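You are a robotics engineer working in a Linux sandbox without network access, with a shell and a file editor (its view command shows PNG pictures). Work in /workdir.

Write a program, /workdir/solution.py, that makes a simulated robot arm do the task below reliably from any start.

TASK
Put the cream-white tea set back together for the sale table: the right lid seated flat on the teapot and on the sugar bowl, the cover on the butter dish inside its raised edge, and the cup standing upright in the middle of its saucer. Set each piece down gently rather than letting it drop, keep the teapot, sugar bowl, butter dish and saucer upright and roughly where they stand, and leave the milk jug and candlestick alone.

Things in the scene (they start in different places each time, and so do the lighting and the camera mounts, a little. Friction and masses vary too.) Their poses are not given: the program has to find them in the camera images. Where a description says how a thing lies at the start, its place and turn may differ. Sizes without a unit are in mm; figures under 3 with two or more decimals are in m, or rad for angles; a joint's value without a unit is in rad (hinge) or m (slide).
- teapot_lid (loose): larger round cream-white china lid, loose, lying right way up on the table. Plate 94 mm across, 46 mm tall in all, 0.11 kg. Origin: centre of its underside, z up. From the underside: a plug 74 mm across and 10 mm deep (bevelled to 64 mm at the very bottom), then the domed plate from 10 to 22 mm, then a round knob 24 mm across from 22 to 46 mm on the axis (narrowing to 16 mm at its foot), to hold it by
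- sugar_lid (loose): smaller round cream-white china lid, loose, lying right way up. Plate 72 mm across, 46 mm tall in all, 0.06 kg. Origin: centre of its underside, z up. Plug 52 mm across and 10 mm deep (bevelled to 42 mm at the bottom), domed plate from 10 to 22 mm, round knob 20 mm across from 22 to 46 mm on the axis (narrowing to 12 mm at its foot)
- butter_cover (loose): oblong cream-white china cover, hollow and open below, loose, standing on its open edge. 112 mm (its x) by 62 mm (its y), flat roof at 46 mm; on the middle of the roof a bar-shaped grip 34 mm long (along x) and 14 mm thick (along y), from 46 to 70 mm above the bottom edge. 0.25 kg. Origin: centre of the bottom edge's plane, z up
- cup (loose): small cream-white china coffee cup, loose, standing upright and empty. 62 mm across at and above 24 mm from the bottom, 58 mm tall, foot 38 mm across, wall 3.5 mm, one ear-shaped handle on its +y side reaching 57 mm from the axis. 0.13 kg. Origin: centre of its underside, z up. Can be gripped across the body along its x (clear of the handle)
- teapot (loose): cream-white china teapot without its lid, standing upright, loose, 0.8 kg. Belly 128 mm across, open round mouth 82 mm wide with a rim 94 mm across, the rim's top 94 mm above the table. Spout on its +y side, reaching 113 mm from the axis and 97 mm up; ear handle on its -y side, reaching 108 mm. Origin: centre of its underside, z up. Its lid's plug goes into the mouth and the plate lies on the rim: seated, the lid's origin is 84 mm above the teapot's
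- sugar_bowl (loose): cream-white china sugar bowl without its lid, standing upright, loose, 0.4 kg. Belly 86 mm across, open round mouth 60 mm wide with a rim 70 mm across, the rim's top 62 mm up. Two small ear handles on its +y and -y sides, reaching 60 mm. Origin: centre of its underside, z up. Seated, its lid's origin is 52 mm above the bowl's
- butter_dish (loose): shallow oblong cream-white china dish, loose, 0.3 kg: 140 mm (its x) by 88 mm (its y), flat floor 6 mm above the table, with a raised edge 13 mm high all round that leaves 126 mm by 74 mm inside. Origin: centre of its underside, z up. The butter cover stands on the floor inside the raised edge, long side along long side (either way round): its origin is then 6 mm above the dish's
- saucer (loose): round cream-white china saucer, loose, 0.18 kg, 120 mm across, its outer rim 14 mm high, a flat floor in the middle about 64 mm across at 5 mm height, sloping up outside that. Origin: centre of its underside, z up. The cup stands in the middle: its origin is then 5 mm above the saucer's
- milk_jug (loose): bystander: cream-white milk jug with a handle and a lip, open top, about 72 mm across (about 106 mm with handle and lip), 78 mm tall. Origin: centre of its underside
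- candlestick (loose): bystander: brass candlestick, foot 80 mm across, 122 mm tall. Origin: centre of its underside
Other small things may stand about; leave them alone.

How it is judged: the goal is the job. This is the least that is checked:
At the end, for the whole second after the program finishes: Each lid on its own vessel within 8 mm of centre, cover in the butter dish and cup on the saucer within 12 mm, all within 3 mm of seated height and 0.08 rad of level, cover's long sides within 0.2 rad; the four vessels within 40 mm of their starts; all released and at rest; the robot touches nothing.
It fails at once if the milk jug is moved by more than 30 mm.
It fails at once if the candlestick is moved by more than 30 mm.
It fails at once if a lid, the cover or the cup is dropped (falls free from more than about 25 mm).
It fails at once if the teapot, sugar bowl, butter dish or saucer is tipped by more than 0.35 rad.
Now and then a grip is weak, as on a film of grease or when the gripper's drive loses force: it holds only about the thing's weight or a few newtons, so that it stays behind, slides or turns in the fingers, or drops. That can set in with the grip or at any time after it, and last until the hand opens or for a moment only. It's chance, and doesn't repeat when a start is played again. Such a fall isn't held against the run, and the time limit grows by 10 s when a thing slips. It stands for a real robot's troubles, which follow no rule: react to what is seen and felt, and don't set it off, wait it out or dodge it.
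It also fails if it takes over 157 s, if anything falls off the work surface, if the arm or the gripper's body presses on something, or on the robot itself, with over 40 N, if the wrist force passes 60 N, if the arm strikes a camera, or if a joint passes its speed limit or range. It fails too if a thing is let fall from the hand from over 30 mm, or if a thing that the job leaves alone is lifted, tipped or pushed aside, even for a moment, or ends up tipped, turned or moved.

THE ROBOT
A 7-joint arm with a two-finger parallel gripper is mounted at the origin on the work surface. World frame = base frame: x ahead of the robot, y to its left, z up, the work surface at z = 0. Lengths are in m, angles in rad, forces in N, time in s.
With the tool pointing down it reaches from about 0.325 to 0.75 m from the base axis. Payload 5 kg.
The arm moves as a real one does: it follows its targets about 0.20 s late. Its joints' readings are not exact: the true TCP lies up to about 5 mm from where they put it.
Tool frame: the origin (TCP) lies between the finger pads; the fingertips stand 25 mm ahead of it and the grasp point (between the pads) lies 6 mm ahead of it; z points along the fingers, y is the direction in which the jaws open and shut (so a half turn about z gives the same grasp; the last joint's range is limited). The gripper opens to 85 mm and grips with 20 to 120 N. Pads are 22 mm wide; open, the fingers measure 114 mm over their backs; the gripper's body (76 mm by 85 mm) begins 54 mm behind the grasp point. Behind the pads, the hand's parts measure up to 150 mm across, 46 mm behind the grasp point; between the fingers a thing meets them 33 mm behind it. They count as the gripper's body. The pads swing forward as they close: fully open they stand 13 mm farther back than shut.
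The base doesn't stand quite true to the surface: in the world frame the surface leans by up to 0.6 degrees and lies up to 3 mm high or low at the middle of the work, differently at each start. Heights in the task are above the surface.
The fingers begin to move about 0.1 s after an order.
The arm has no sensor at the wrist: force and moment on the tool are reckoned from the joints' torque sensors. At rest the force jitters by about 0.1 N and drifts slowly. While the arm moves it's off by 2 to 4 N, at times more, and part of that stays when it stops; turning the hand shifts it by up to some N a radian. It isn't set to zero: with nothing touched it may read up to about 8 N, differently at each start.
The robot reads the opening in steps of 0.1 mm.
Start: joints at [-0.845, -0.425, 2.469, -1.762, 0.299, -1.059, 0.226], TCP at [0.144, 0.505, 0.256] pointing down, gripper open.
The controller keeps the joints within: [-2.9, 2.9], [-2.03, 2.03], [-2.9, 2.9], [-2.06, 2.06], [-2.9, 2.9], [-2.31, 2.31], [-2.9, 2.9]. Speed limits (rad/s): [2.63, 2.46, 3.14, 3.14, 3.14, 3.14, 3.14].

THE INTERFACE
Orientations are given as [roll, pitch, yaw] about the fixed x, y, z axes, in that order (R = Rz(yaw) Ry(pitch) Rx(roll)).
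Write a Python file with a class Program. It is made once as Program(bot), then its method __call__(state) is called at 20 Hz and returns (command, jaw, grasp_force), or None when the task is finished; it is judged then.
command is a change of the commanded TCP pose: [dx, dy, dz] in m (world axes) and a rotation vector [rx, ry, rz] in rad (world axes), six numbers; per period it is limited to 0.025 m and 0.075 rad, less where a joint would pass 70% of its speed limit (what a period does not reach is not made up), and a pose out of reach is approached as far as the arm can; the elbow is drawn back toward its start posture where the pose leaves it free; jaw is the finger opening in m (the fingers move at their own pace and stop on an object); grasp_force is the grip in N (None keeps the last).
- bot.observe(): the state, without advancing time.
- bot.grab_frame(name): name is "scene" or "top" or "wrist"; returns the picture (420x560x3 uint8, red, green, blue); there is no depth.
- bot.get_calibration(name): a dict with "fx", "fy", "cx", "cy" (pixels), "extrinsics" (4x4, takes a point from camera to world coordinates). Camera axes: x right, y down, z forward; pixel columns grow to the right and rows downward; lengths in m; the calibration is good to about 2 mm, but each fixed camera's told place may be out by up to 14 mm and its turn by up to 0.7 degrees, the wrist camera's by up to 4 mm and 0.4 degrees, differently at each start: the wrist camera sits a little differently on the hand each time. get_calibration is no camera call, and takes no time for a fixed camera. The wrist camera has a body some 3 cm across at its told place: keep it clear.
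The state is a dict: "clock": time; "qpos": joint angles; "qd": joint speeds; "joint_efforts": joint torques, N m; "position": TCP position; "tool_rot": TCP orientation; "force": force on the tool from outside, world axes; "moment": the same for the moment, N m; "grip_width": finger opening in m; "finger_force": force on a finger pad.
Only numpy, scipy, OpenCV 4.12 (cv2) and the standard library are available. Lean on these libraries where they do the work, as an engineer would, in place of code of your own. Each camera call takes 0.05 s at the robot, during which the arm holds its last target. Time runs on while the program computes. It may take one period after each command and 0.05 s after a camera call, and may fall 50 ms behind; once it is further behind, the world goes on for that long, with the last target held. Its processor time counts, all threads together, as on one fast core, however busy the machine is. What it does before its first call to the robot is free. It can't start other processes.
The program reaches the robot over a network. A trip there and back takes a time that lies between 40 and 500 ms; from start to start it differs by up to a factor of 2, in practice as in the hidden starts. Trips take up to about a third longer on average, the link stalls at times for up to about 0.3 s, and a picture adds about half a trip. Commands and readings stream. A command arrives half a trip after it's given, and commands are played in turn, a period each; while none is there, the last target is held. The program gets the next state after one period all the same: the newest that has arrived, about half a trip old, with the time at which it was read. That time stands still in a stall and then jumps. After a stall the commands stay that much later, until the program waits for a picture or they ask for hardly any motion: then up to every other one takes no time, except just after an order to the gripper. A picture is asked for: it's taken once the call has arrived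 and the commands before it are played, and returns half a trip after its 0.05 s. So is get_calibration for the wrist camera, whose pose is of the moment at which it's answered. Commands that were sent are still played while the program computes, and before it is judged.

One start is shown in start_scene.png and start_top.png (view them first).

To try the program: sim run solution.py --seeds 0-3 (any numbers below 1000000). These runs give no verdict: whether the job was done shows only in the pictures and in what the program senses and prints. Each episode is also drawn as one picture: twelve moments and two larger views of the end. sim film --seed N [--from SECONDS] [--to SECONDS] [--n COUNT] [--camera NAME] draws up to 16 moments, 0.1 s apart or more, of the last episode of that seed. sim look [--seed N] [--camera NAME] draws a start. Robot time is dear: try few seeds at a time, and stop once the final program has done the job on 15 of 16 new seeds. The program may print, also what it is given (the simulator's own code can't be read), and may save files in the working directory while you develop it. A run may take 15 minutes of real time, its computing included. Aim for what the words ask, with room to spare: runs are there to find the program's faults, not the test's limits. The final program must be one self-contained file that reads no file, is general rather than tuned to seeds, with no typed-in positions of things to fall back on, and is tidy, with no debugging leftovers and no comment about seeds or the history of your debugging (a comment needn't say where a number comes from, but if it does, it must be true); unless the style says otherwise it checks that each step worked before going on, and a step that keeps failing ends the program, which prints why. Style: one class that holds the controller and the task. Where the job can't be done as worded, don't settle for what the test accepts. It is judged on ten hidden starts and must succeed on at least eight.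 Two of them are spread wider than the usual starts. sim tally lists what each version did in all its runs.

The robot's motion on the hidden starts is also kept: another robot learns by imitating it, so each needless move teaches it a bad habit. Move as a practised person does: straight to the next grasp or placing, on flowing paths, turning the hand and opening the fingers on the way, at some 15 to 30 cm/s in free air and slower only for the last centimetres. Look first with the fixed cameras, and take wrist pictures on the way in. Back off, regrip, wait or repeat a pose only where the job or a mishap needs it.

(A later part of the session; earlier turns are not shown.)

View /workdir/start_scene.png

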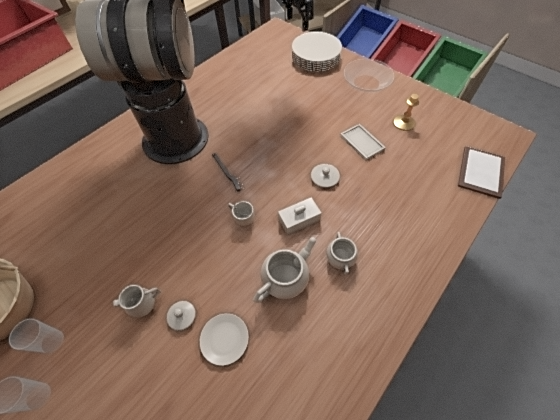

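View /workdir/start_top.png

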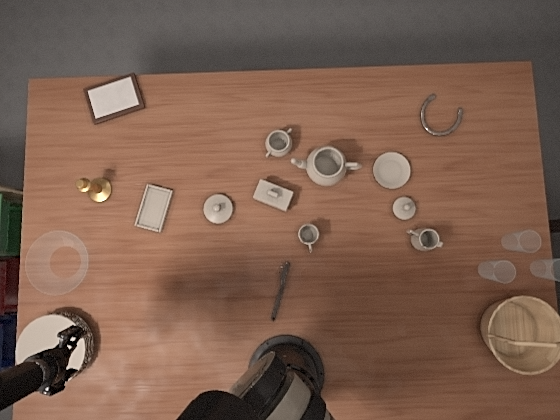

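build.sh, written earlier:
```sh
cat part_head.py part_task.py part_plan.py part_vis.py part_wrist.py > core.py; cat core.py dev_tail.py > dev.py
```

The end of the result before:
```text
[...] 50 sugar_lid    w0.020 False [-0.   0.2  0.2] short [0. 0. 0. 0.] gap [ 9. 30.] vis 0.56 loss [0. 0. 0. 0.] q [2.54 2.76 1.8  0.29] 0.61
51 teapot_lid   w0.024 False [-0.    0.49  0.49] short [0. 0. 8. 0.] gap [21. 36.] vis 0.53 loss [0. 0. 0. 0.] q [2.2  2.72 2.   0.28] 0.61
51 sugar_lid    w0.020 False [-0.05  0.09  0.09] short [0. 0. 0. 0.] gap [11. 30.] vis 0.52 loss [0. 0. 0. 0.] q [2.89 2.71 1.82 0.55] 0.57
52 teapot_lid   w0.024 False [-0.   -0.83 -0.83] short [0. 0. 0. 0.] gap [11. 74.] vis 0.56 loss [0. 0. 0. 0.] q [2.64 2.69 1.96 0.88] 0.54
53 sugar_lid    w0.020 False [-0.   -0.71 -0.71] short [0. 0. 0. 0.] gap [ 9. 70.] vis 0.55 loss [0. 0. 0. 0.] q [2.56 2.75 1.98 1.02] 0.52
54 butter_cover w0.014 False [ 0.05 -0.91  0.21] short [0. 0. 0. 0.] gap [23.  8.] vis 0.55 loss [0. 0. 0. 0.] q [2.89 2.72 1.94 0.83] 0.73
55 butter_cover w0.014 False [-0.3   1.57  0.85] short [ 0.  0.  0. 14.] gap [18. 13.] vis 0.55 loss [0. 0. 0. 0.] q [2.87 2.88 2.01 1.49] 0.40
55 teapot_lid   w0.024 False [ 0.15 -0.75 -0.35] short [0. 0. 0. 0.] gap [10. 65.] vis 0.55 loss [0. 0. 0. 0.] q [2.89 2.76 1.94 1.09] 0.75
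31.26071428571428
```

```bash
cd /workdir && ls && cat build.sh && cat part_head.py part_task.py
```

```bash
cd /workdir && cat part_plan.py dev_tail.py
```

```bash
cd /workdir && cat part_vis.py part_wrist.py
```

```text
build.sh
core.py
ctl.py
ctl2.py
ctl3.py
ctl4.py
data
dev.py
dev_tail.py
flip.py
kin.py
layouts.pkl
lg.py
looks
m.png
m0.png
m1.png
m2.png
m_scene.png
m_top.png
part_head.py
part_plan.py
part_task.py
part_vis.py
part_wrist.py
pics
pk.py
probe0.py
probe1.py
rd.py
reach.py
replay.py
show.py
start_scene.png
start_top.png
tplan.py
tsurvey.py
ttime.py
twrist.py
v1.py
v2.py
v3.py
cat part_head.py part_task.py part_plan.py part_vis.py part_wrist.py > core.py; cat core.py dev_tail.py > dev.py
"""Put the tea set together: both lids on, the cover in its dish, the cup on its saucer.

The fixed cameras find every piece. Wrist pictures on the way in refine the piece to pick,
then the piece in the hand and its vessel; one more, while the fingers open, checks the seat.
Where the arm cannot reach with the tool straight down, the hand leans about its jaw axis
while the piece stays level. Lengths are in m; poses are 4x4 matrices in the base frame.
"""
import itertools

import cv2
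import numpy as np
from scipy.interpolate import BSpline
from scipy.ndimage import map_coordinates, maximum_filter
from scipy.optimize import linear_sum_assignment
from scipy.spatial.transform import Rotation

MM = 1e-3
PERIOD = 0.05

# Shapes, in mm. body: (radius, z) rings, or box: (half x, half y, height).
# edges: (radius, z, +1 if brighter inside) circles that show in a wrist picture.
# mouth: (inner radius, outer radius, z). ears: (y, z) points on handles and spouts.
SHAPES = {
    "teapot_lid": dict(body=[(36, 0), (47, 10), (47, 13)], top=46, edges=[(46.8, 14, 1)], skirt=4),
    "sugar_lid": dict(body=[(25, 0), (36, 10), (36, 13)], top=46, edges=[(36.1, 14, 1)], skirt=4),
    "butter_cover": dict(box=(56, 31, 46), top=70),
    "cup": dict(body=[(19, 0), (31, 24), (31, 58)], top=58, mouth=(27.5, 31, 58),
                edges=[(27.7, 58, -1), (30.8, 58, 1)], ears=[(40, 48), (46, 46), (52, 42)]),
    "teapot": dict(body=[(44, 0), (60, 20), (64, 42), (60, 64), (47, 94)], top=97,
                   mouth=(41, 47, 94), edges=[(41.2, 94, -1), (46.6, 94, 1)],
                   ears=[(78, 55), (90, 70), (105, 88), (-78, 76), (-90, 72), (-102, 58)]),
    "sugar_bowl": dict(body=[(30, 0), (41, 15), (43, 28), (40, 44), (35, 62)], top=62,
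                       mouth=(30, 35, 62), edges=[(30.2, 62, -1), (34.7, 62, 1)],
                       ears=[(49, 48), (56, 44), (-49, 48), (-56, 44)]),
    "butter_dish": dict(box=(70, 44, 13), inside=(63, 37), top=13),
    "saucer": dict(body=[(34, 0), (60, 14)], top=14, edges=[(60, 14, 1)]),
    "milk_jug": dict(body=[(30, 0), (36, 14), (36, 30), (30, 78)], top=78, mouth=(26, 30, 78),
                     ears=[(40, 76), (-45, 64), (-57, 55)]),
}
WORK_RADII, WORK_AZIMUTH, WORK_DEPTH = (0.28, 0.90), 1.25, 0.84

# Upright cylinders (x, y, radius, height), in mm, that cover each thing.
BULK = {
    "teapot_lid": [(0, 0, 47, 18), (0, 0, 12, 46)],
    "sugar_lid": [(0, 0, 36, 18), (0, 0, 10, 46)],
    "butter_cover": [(-32, 0, 38, 46), (0, 0, 33, 46), (32, 0, 38, 46), (0, 0, 17, 70)],
    "cup": [(0, 0, 31, 58), (0, 44, 14, 54)],
    "teapot": [(0, 0, 64, 66), (0, 0, 52, 94), (0, 72, 18, 90), (0, -72, 18, 90),
               (0, 98, 17, 97), (0, -98, 17, 97)],
    "sugar_bowl": [(0, 0, 43, 62), (0, 50, 12, 56), (0, -50, 12, 56)],
    "butter_dish": [(-34, 0, 54, 13), (34, 0, 54, 13)],
    "saucer": [(0, 0, 60, 14)],
    "milk_jug": [(0, 0, 37, 78), (0, 46, 18, 78), (0, -46, 18, 78)],
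    "candlestick": [(0, 0, 48, 25), (0, 0, 34, 124)],
}

# seat: the piece's height on its vessel. pinch: the height that the pads' midline passes
# through. tips: the lowest the fingertips go. widths: across the grip along the piece's y, x.
# lean: the most the hand may lean. centred: how far off centre the piece may end.
JOBS = {
    "teapot_lid": dict(vessel="teapot", seat=0.084, pinch=0.038, tips=0.0255,
                       widths=(0.024, 0.024), lean=0.5, centred=0.007),
    "sugar_lid": dict(vessel="sugar_bowl", seat=0.052, pinch=0.038, tips=0.0255,
                      widths=(0.020, 0.020), lean=0.5, centred=0.007),
    "butter_cover": dict(vessel="butter_dish", seat=0.006, pinch=0.060, tips=0.0495,
                         widths=(0.014, 0.034), lean=0.6, centred=0.010),
    "cup": dict(vessel="saucer", seat=0.005, pinch=0.046, tips=0.029,
                widths=(0.062, 0.062), lean=0.4, centred=0.008),
}

# The arm's links, fitted to its joint and TCP readings: lengths and sideways offsets.
SHOULDER_HEIGHT, UPPER_ARM, FOREARM, TOOL_LENGTH = 0.3626, 0.4212, 0.3402, 0.3478
SHOULDER_OFFSET, ELBOW_OFFSET, WRIST_OFFSET = 0.1104, -0.0956, 0.0692
SWIVEL = 2.2  # joint 3, about where the controller puts it near the edge of the reach

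SPEED, TURN_RATE, JOINT_RATE, ACCELERATION = 0.28, 1.3, 1.2, 0.75
LEVER = np.array([1, 1, 1, 0.3, 0.3, 0.1])  # weighs angles against lengths
UP = np.array([0, 0, 1.0, 0, 0, 0])
CLEARANCE = 0.028
GRIP_FORCE, JAW_OPEN, JAW_SLACK = 24.0, 0.085, 0.026
ATTEMPTS = 5
LOOK_SPEED, CREEP = 0.04, 0.005
TOUCH_FORCE, BUMP_FORCE = 2.5, 18.0
SLIP_WIDTH = 0.005
SEAT_HEIGHT, SEAT_TILT = 0.0045, 0.07
PICTURE_SHARE = 0.68


class Program:
    """The controller and the task. Each step is a generator that yields one command a period."""

    def __init__(self, bot):
        cv2.setNumThreads(1)
        self.bot = bot
        self.hulls = {name: self.hull_points(name) for name in SHAPES}
        self.edges = {name: self.edge_points(name) for name in SHAPES if name != "milk_jug"}
        self.things = {}    # the best known pose of everything on the table
        self.surveyed = {}  # fixed-camera poses of the things that no wrist picture has refined
        self.errors = []    # places, and how far the fixed cameras were out there
        self.unsure = set()  # pieces that may have moved since they were last seen
        self.state = self.way = self.home = self.sent = self.lens = self.mount = None
        self.trail = []     # the ways last commanded
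        self.trim = np.zeros(6)
        self.jaw = JAW_OPEN
        self.picture_time = np.inf
        self.steps = self.run()

    def __call__(self, state):
        self.state = state
        try:
            return next(self.steps, None)
        except RuntimeError as reason:
            print(f"Stopped at {state['clock']:.1f} s: {reason}.")
            return None

    # ------------------------------------------------------------------ the task

    def run(self):
        self.home = self.way = self.measured_way(self.state, 0.0)
        self.sent = self.tool_pose(self.way)
        self.lens = self.bot.get_calibration("wrist")
        self.mount = np.linalg.inv(self.sent) @ self.lens["extrinsics"]
        self.calibrate_mount(self.grab("wrist"), self.state["grip_width"])
        self.survey(SHAPES)
        for name in self.job_order():
            yield from self.put_on(name)
        while self.unsure:
            yield from self.put_on(min(self.unsure))
        yield from self.rise(0.08)
        print("The tea set is together.")

    def put_on(self, name):
        """Bring one piece to its seat, trying again after each mishap."""
        for attempt in range(ATTEMPTS + 1):
            if name in self.unsure:
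                yield from self.find_again(name)
            if self.is_seated(name):
                return
            if attempt < ATTEMPTS:
                trouble = yield from self.transfer(name)
                if trouble:
                    print(f"{self.state['clock']:.1f} s, {name}: {trouble}.")
        yield from self.rise(0.08)
        raise RuntimeError(f"the {name} is not on its seat after {ATTEMPTS} attempts")

    def is_seated(self, name):
        pose, seat = self.things[name], self.seat_pose(name)
        off = (pose - seat)[:3, 3]
        askew = name == "butter_cover" and abs(self.wrap(self.yaw_of(pose) - self.yaw_of(seat), np.pi)) > 0.15
        return (np.hypot(*off[:2]) < JOBS[name]["centred"] and abs(off[2]) < SEAT_HEIGHT
                and pose[2, 2] > np.cos(SEAT_TILT) and not askew)

    def transfer(self, name):
        """Pick a piece and place it. Returns what went wrong, if anything did."""
        spot, lean, pick_yaw, place_yaw = self.choose_route(name)
        self.note("grasp", name, spot is not None, lean, pick_yaw, place_yaw)
        trouble = yield from self.approach(name, lean, pick_yaw)
        if trouble:
            return trouble
        grip = yield from self.close_on(name)
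        if grip is None:
            self.unsure.add(name)
            yield from self.rise(0.08)
            return "the fingers did not get a firm hold"
        return (yield from self.deliver(name, grip, spot, place_yaw))

    def approach(self, name, lean, yaw):
        """Bring the open fingers around a piece, correcting by a picture on the way in."""
        pose = self.things[name]
        width = self.grip_width(name, pose, yaw)
        opening = min(width + JAW_SLACK, JAW_OPEN)
        start = self.way
        path, look = self.plan_path(self.pinch_way(name, pose, width, lean, yaw), opening,
                                    target=(name, pose, 0.8))
        for way in self.timed(path[:look + 1], LOOK_SPEED):
            if np.linalg.norm(way[:3] - start[:3]) > 0.06 or np.linalg.norm(way[:3] - path[look, :3]) < 0.04:
                self.jaw = opening
            yield self.command(way)
        picture, tool = self.wrist_picture()
        seen = self.locate(name, picture, tool, self.hand_mask(self.state["grip_width"]))
        if seen is None:
            self.unsure.add(name)
            return "it is not where it was expected"
        self.refine(name, seen)
        if name == "butter_cover":
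            yaw += self.wrap(self.yaw_of(seen) - self.yaw_of(pose), np.pi)
        elif name == "cup" and abs(self.wrap(yaw - self.yaw_of(seen) - np.pi / 2, np.pi)) > 0.95:
            return "its handle is in the fingers' way"
        goal = self.pinch_way(name, seen, width, lean, yaw)
        path = self.bent(path[look:], goal)
        calm = self.state["force"]
        for way in [*self.timed(path, limit=self.landing_limit(path, goal[2] + 0.002, 0.03)), *[goal] * 40]:
            yield self.command(way)
            if np.linalg.norm(self.state["force"] - calm) > BUMP_FORCE:
                self.way = self.measured_way(self.state, yaw)
                break
            if self.distance(self.measured_way(self.state, yaw), goal) < 0.0055:
                self.way = goal
                return None
        self.unsure.add(name)
        yield from self.rise(0.08)
        return "the hand could not get down to it"

    def close_on(self, name):
        """Close the fingers. Returns the piece's pose in the tool frame, or None with them open."""
        pose, goal, opening = self.things[name], self.way, self.jaw
        width = self.grip_width(name, pose, goal[5])
        self.jaw = 0.0
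        for tick in range(24):
            # The pads swing forward as they tighten; easing up keeps them from pressing down.
            yield self.command(goal + np.clip(tick - 1, 0, 6) * 0.0004 * UP, correct=False)
            if self.state["finger_force"] > 0.6 * GRIP_FORCE or self.state["grip_width"] < width - 0.006:
                break
        self.note("closed", name, self.state["grip_width"], self.state["finger_force"])
        if abs(self.state["grip_width"] - width) < 0.004 and self.state["finger_force"] > 0.6 * GRIP_FORCE:
            grip = np.linalg.inv(self.tool_pose(self.measured_way(self.state, goal[5]))) @ pose
            pinch = self.apply(grip, np.array([0, 0, JOBS[name]["pinch"]]))
            return self.pose((0, -pinch[1], 0)) @ grip
        yield from self.open_to(opening)
        return None

    def deliver(self, name, grip, spot, yaw):
        """Carry the held piece to its vessel (or to a spot on the table) and set it down."""
        vessel = JOBS[name]["vessel"] if spot is None else None
        width = self.state["grip_width"]
        any_turn = name != "butter_cover" or not vessel
        for _ in range(ATTEMPTS):
            seat = self.seat_pose(name) if vessel else spot
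            path, look = self.plan_path(self.place_way(grip, seat, yaw, any_turn), width, (name, grip),
                                        (vessel, self.things[vessel], 0.55) if vessel else None)
            if not (yield from self.carry(self.timed(path[:look + 1], LOOK_SPEED), name, grip, width)):
                return "it slipped out of the fingers"
            picture, tool = self.wrist_picture()
            expected, grip = grip, self.locate_held(name, picture, grip)
            if vessel:
                seen = self.locate(vessel, picture, tool, self.hand_mask(width, (name, grip)))
                if seen is None:
                    if not (yield from self.look_around(vessel, name, grip, width)):
                        return "it slipped out of the fingers"
                    continue
                self.refine(vessel, seen)
                seat = self.seat_pose(name)
            goal = self.place_way(grip, seat, yaw, any_turn)
            doubt = SEAT_HEIGHT + max(expected[2, 3] - grip[2, 3], 0)
            height = yield from self.set_down(self.bent(path[look:], goal), doubt, name, grip, width)
            if height is None:
                return "it slipped out of the fingers"
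            if height < doubt or not vessel:
                break
            print(f"{self.state['clock']:.1f} s, {name}: it touched {height / MM:.0f} mm too high.")
        yield from self.let_go(name, grip, width)
        if vessel and not self.is_seated(name):
            self.unsure.add(name)
            return "it does not look seated"
        return None

    def carry(self, ways, name, grip, width):
        """Follow the ways. False, with the hand stopped and open, if the piece is lost."""
        for way in ways:
            yield self.command(way)
            if self.state["grip_width"] < width - SLIP_WIDTH:
                yield from self.after_slip(name, grip, width)
                return False
        return True

    def after_slip(self, name, grip, width):
        """Come to a stop, open the hand, and note where the piece should have come down."""
        fell = self.tool_pose(self.measured_way(self.state, self.way[5])) @ grip
        self.things[name] = self.pose((*fell[:2, 3], self.survey_error(fell[:2, 3])[2]),
                                      (0, 0, self.yaw_of(fell)))
        self.unsure |= {other for other in JOBS
                        if np.linalg.norm(self.things[other][:2, 3] - fell[:2, 3]) < 0.11}
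        step = self.trail[-1] - self.trail[-2]
        step[2] = max(step[2], 0)
        self.jaw = min(width + JAW_SLACK, JAW_OPEN)
        for share in np.linspace(0.85, 0, 7):
            yield self.command(self.way + share * step)

    def look_around(self, vessel, name, grip, width):
        """Find a vessel again from higher up, with the piece still in the hand."""
        back = self.way + 0.07 * UP - 0.04 * np.r_[np.cos(self.way[5]), np.sin(self.way[5]), 0, 0, 0, 0]
        if not (yield from self.carry(self.timed(np.linspace(self.way, back, 41)), name, grip, width)):
            return False
        picture, tool = self.wrist_picture()
        seen = self.locate(vessel, picture, tool, self.hand_mask(width, (name, grip)), reach=0.06)
        if seen is None:
            yield from self.deliver(name, grip, self.free_spot(name, self.way[:2]), self.way[5])
            yield from self.rise(0.08)
            raise RuntimeError(f"the wrist camera does not find the {vessel}")
        self.refine(vessel, seen)
        return True

    def set_down(self, path, doubt, name, grip, width):
        """Follow the path down, creeping from doubt above its end, until the piece touches.

        Returns how far above the path's end that was, or None if the piece slipped out.
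        """
        beyond = path[-1] - np.linspace(0, 0.006, 13)[1:, None] * UP
        whole = np.vstack([path, beyond])
        ways = self.timed(whole, limit=self.landing_limit(whole, path[-1, 2] + doubt, CREEP))
        forces = []
        for way in [*ways, *[ways[-1]] * 8]:
            height = self.state["position"][2] - path[-1, 2]
            forces.append(self.state["force"][2])
            threshold = TOUCH_FORCE + np.interp(height, (0.006, 0.02), (0, 5))
            if len(forces) > 8 and forces[-1] - np.median(forces[-9:-2]) > threshold:
                break
            if self.state["grip_width"] < width - SLIP_WIDTH:
                yield from self.after_slip(name, grip, width)
                return None
            yield self.command(way, correct=height > 0.002)
        self.note("touch", (self.state["position"] - path[-1, :3]) * 1000, (self.way - path[-1])[2] * 1000)
        self.way = self.way + (self.state["position"][2] + 0.001 - self.way[2]) * UP
        return height

    def let_go(self, name, grip, width):
        """Open the fingers, and see in a picture that the piece stays as it was set down."""
        pose = self.tool_pose(self.measured_way(self.state, self.way[5])) @ grip
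        yield from self.open_to(min(width + JAW_SLACK, JAW_OPEN))
        picture, tool = self.wrist_picture()
        camera, mask = self.wrist_camera(tool), self.hand_mask(self.jaw)
        seen, agree, visible = self.fit_outline(
            self.whiteness(picture), camera, mask, self.edges_from(camera, name, pose), pose,
            (0.002, 0.002, 0.0005, 0.008, 0.008, 0.02 * ("box" in SHAPES[name])), (4, 3, 3), 0.6)
        self.note("seat", name, (seen - self.seat_pose(name))[:3, 3] * 1000, np.arccos(seen[2, 2]), agree, visible)
        self.things[name] = seen
        if agree < 0.4:
            self.unsure.add(name)

    def open_to(self, opening):
        """Open the fingers, returning as soon as they have begun to part."""
        closed, self.jaw = self.state["grip_width"], opening
        for _ in range(20):
            yield self.command(self.way, correct=False)
            if self.state["grip_width"] > closed + 0.001:
                break

    def rise(self, height):
        for way in self.timed(self.way + np.linspace(0, height, 41)[:, None] * UP):
            yield self.command(way)

    def move_to(self, goal):
        for way in self.timed(self.plan_path(goal, self.jaw, arch=False)[0]):
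            yield self.command(way)

    def find_again(self, name):
        """Look for a piece from here, then from above its last place, then with the fixed cameras."""
        self.unsure.remove(name)
        if self.way[2] > self.things[name][2, 3] + 0.11 and self.search_for(name):
            return
        yield from self.move_to(self.viewpoint(name))
        if self.search_for(name):
            return
        yield from self.move_to(self.home)
        self.survey([name])
        yield from self.move_to(self.viewpoint(name))
        if not self.search_for(name):
            raise RuntimeError(f"the {name} is not to be found standing the right way up")

    # ------------------------------------------------------------------ the controller

    def measured_way(self, state, near_yaw):
        pose = self.pose(state["position"])
        pose[:3, :3] = Rotation.from_euler("xyz", state["tool_rot"]).as_matrix()
        return self.way_of(pose, near_yaw)

    @staticmethod
    def distance(way, other):
        return np.linalg.norm((way - other) * LEVER)

    def command(self, way, correct=True):
        """The command that steps to this way.

        Near a joint limit the robot drops part of a step. So what the arm stays off the
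        commanded trail, beyond its usual sway, is trimmed back in.
        """
        self.trail = self.trail[-19:] + [way]
        if correct and len(self.trail) == 20:
            trail = np.array(self.trail) * LEVER
            step = np.diff(trail, axis=0)
            offset = self.measured_way(self.state, way[5]) * LEVER - trail[:-1]
            along = np.clip((offset * step).sum(1) / ((step ** 2).sum(1) + 1e-12), 0, 1)
            offset -= along[:, None] * step
            size = np.linalg.norm(offset, axis=1)
            sway = 0.001 + 0.7 * np.linalg.norm(step[-15:], axis=1).max()
            if size.min() > 0.05:
                raise RuntimeError("the arm cannot follow its path")
            if size.min() > sway:
                self.trim -= 0.1 * (1 - sway / size.min()) * offset[np.argmin(size)] / LEVER
        self.way = way
        pose = self.tool_pose(way + self.trim)
        turn = cv2.Rodrigues(pose[:3, :3] @ self.sent[:3, :3].T)[0].ravel()
        command = np.r_[(pose - self.sent)[:3, 3], turn]
        self.sent = pose
        return command, self.jaw, GRIP_FORCE

    def grab(self, camera):
        asked = self.bot.observe()["clock"]
        picture = self.bot.grab_frame(camera)
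        self.state = self.bot.observe()
        self.picture_time = min(self.picture_time, self.state["clock"] - asked)
        return picture

    def wrist_picture(self):
        """A wrist picture and the tool pose at the moment it was taken.

        The arm is still settling, so that pose lies between the readings before and after.
        If the link stalled meanwhile there is no telling where, and the picture is taken again.
        """
        for _ in range(3):
            before = self.state
            picture = self.grab("wrist")
            first, last = (self.measured_way(state, self.way[5]) for state in (before, self.state))
            stalled = self.state["clock"] - before["clock"] > 1.3 * self.picture_time + 0.06
            self.note("pic", self.state["clock"] - before["clock"], self.distance(first, last) * 1000) if stalled else 0
            if not stalled or self.distance(first, last) < 0.005:
                break
        return picture, self.tool_pose(first + PICTURE_SHARE * (last - first))

    # ------------------------------------------------------------------ finding things

    def survey(self, names):
        """Find the named pieces with the fixed cameras."""
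        views = [self.read_view(self.grab(name), self.bot.get_calibration(name)) for name in ("top", "scene")]
        standing = [pose[:2, 3] for name, pose in self.things.items() if name not in names]
        found = self.identify(*views, list(names), standing)
        missing = set(names) - found.keys() - {"milk_jug"}
        if missing:
            raise RuntimeError(f"the fixed cameras do not show the {' or the '.join(sorted(missing))}")
        candlestick = self.find_candlestick(views[0])
        if candlestick is not None:
            found["candlestick"] = self.pose((*candlestick, 0))
        self.surveyed.update(found)
        self.correct_surveyed()

    def survey_error(self, xy):
        """How far the fixed cameras should be out at a place, by the wrist pictures so far."""
        weights = np.array([1 / (0.02 + np.sum((at - xy) ** 2)) for at, _ in self.errors])
        return weights @ np.array([error for _, error in self.errors]).reshape(-1, 3) / (weights.sum() + 0.5)

    def correct_surveyed(self):
        for name, rough in self.surveyed.items():
            self.things[name] = self.pose(self.survey_error(rough[:2, 3])) @ rough

    def refine(self, name, pose):
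        """Take a pose from a wrist picture, and shift the things only seen from afar alike."""
        self.things[name] = pose
        if name in self.surveyed:
            error = (pose - self.surveyed.pop(name))[:3, 3]
            if np.linalg.norm(error) < 0.035:
                self.errors.append((pose[:2, 3], error))
                self.correct_surveyed()

    def fit_piece(self, name, image, camera, mask, guesses, reach, tilt):
        """The best fit near any of the guessed poses, as fit_outline returns it."""
        rough = self.search_outline(image, camera, mask, self.edges[name], guesses, reach)
        return self.fit_outline(image, camera, mask, self.edges_from(camera, name, rough), rough,
                                (0.005, 0.005, 0.005, tilt, tilt, 0.05 * ("box" in SHAPES[name])))

    def locate(self, name, picture, tool, mask, reach=0.028):
        """The pose of a piece that stands about where it is thought to, or None."""
        pose, camera = self.things[name], self.wrist_camera(tool)
        turns = np.linspace(-0.15, 0.15, 7) if "box" in SHAPES[name] else [0]
        guesses = [pose @ self.pose((0, 0, z), (0, 0, turn)) for z in (-0.005, 0, 0.005) for turn in turns]
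        seen, agree, visible = self.fit_piece(name, self.whiteness(picture), camera, mask, guesses, reach, 0.004)
        self.note("locate", name, (seen - pose)[:3, 3] * 1000, seen[2, 3] * 1000, self.yaw_of(seen) - self.yaw_of(pose), agree, visible)
        if agree < (0.5 if "mouth" in SHAPES[name] else 0.65) or visible < 0.2 or abs(seen[2, 3] - pose[2, 3]) > 0.015:
            return None
        return self.with_handle(picture, camera, mask, seen) if name == "cup" else seen

    def with_handle(self, picture, camera, mask, pose):
        """The cup's pose, turned to where a wrist picture clearly shows its handle."""
        red = self.redness(picture)
        china = np.clip((0.7 * np.percentile(red[mask], 70) - red) / 0.02, -1, 1) * mask
        yaws, scores = self.find_yaw(china, camera, "cup", pose)
        self.note("handle", scores.max(), self.wrap(yaws[np.argmax(scores)] - self.yaw_of(pose)))
        if scores.max() < 1.0:
            return pose
        return pose @ self.pose((0, 0, 0), (0, 0, yaws[np.argmax(scores)] - self.yaw_of(pose)))

    def locate_held(self, name, picture, grip):
        """The held piece's pose in the tool frame: it may have slid or swung between the pads."""
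        image, camera = self.whiteness(picture), self.wrist_camera(np.eye(4))
        mask = self.hand_mask(self.state["grip_width"])
        pinch = self.apply(grip, np.array([0, 0, JOBS[name]["pinch"]]))
        seen, agree, visible = self.fit_held(name, image, camera, mask, grip)
        self.note("held", name, (seen - grip)[:3, 3] * 1000, grip[:3, :3] @ Rotation.from_matrix(grip[:3, :3].T @ seen[:3, :3]).as_rotvec(), agree, visible)
        if agree > 0.8:
            return seen
        guesses = [self.pose(pinch - slid * grip[:3, 2], (0, swung, 0)) @ self.pose(-pinch) @ grip
                   for slid in np.arange(0, 0.025, 0.004) for swung in np.linspace(-0.36, 0.36, 9)]
        rough = self.search_outline(image, camera, mask, self.edges[name], guesses, 0.005)
        rough[1, 3] = grip[1, 3]
        moved, better, _ = self.fit_held(name, image, camera, mask, rough)
        self.note("held2", name, (moved - grip)[:3, 3] * 1000, grip[:3, :3] @ Rotation.from_matrix(grip[:3, :3].T @ moved[:3, :3]).as_rotvec(), better)
        if better > max(agree + 0.1, 0.6):
            return moved
        return seen if agree > 0.45 else grip

    def fit_held(self, name, image, camera, mask, grip):
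        """Fit a held piece, which the pads keep centred and square."""
        pivot = self.pose(self.apply(grip, np.array([0, 0, JOBS[name]["pinch"]])))
        inner = np.linalg.inv(pivot) @ grip
        points, normals = self.edges_from(camera, name, grip)
        along = np.cross((0, 0, 1), normals)
        edges = self.apply(inner, points), normals @ inner[:3, :3].T, along @ inner[:3, :3].T
        spread = (0.003, 0.0005, 0.003, 0.008, 0.03, 0.008 * ("box" in SHAPES[name]))
        pivot, agree, visible = self.fit_outline(image, camera, mask, edges, pivot, spread, (7, 5, 3, 3), 0.5)
        return pivot @ inner, agree, visible

    def search_for(self, name):
        """Search a whole wrist picture for a piece, on its seat or lying about. True if found."""
        picture, tool = self.wrist_picture()
        image, camera = self.whiteness(picture), self.wrist_camera(tool)
        mask = self.hand_mask(self.state["grip_width"])
        last, seat = self.things[name], self.seat_pose(name)
        level = self.survey_error(last[:2, 3])[2]
        turns = np.arange(0, np.pi, np.pi / 30) if "box" in SHAPES[name] else [0]
        searches = [([self.pose((*last[:2, 3], level + 0.003), (0, 0, turn)) for turn in turns], 0.12),
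                    ([self.pose((0, 0, z)) @ seat for z in (0, 0.005)], 0.015)]
        others = [pose[:2, 3] for other, pose in self.things.items()
                  if other not in (name, JOBS[name]["vessel"]) and BULK[other][-1][3] > 20]
        fits = []
        for guesses, reach in searches:
            seen, agree, visible = self.fit_piece(name, image, camera, mask, guesses, reach, 0.05)
            self.note("search", name, seen[:3, 3] * 1000, np.arccos(seen[2, 2]), agree, visible)
            if (agree > 0.65 and visible > 0.6 and -0.012 < seen[2, 3] - guesses[0][2, 3] < 0.02
                    and np.linalg.norm(others - seen[:2, 3], axis=1).min() > 0.04):
                fits.append((agree, seen))
        if fits:
            seen = max(fits, key=lambda fit: fit[0])[1]
            self.surveyed.pop(name, None)
            self.things[name] = self.with_handle(picture, camera, mask, seen) if name == "cup" else seen
        return bool(fits)
```

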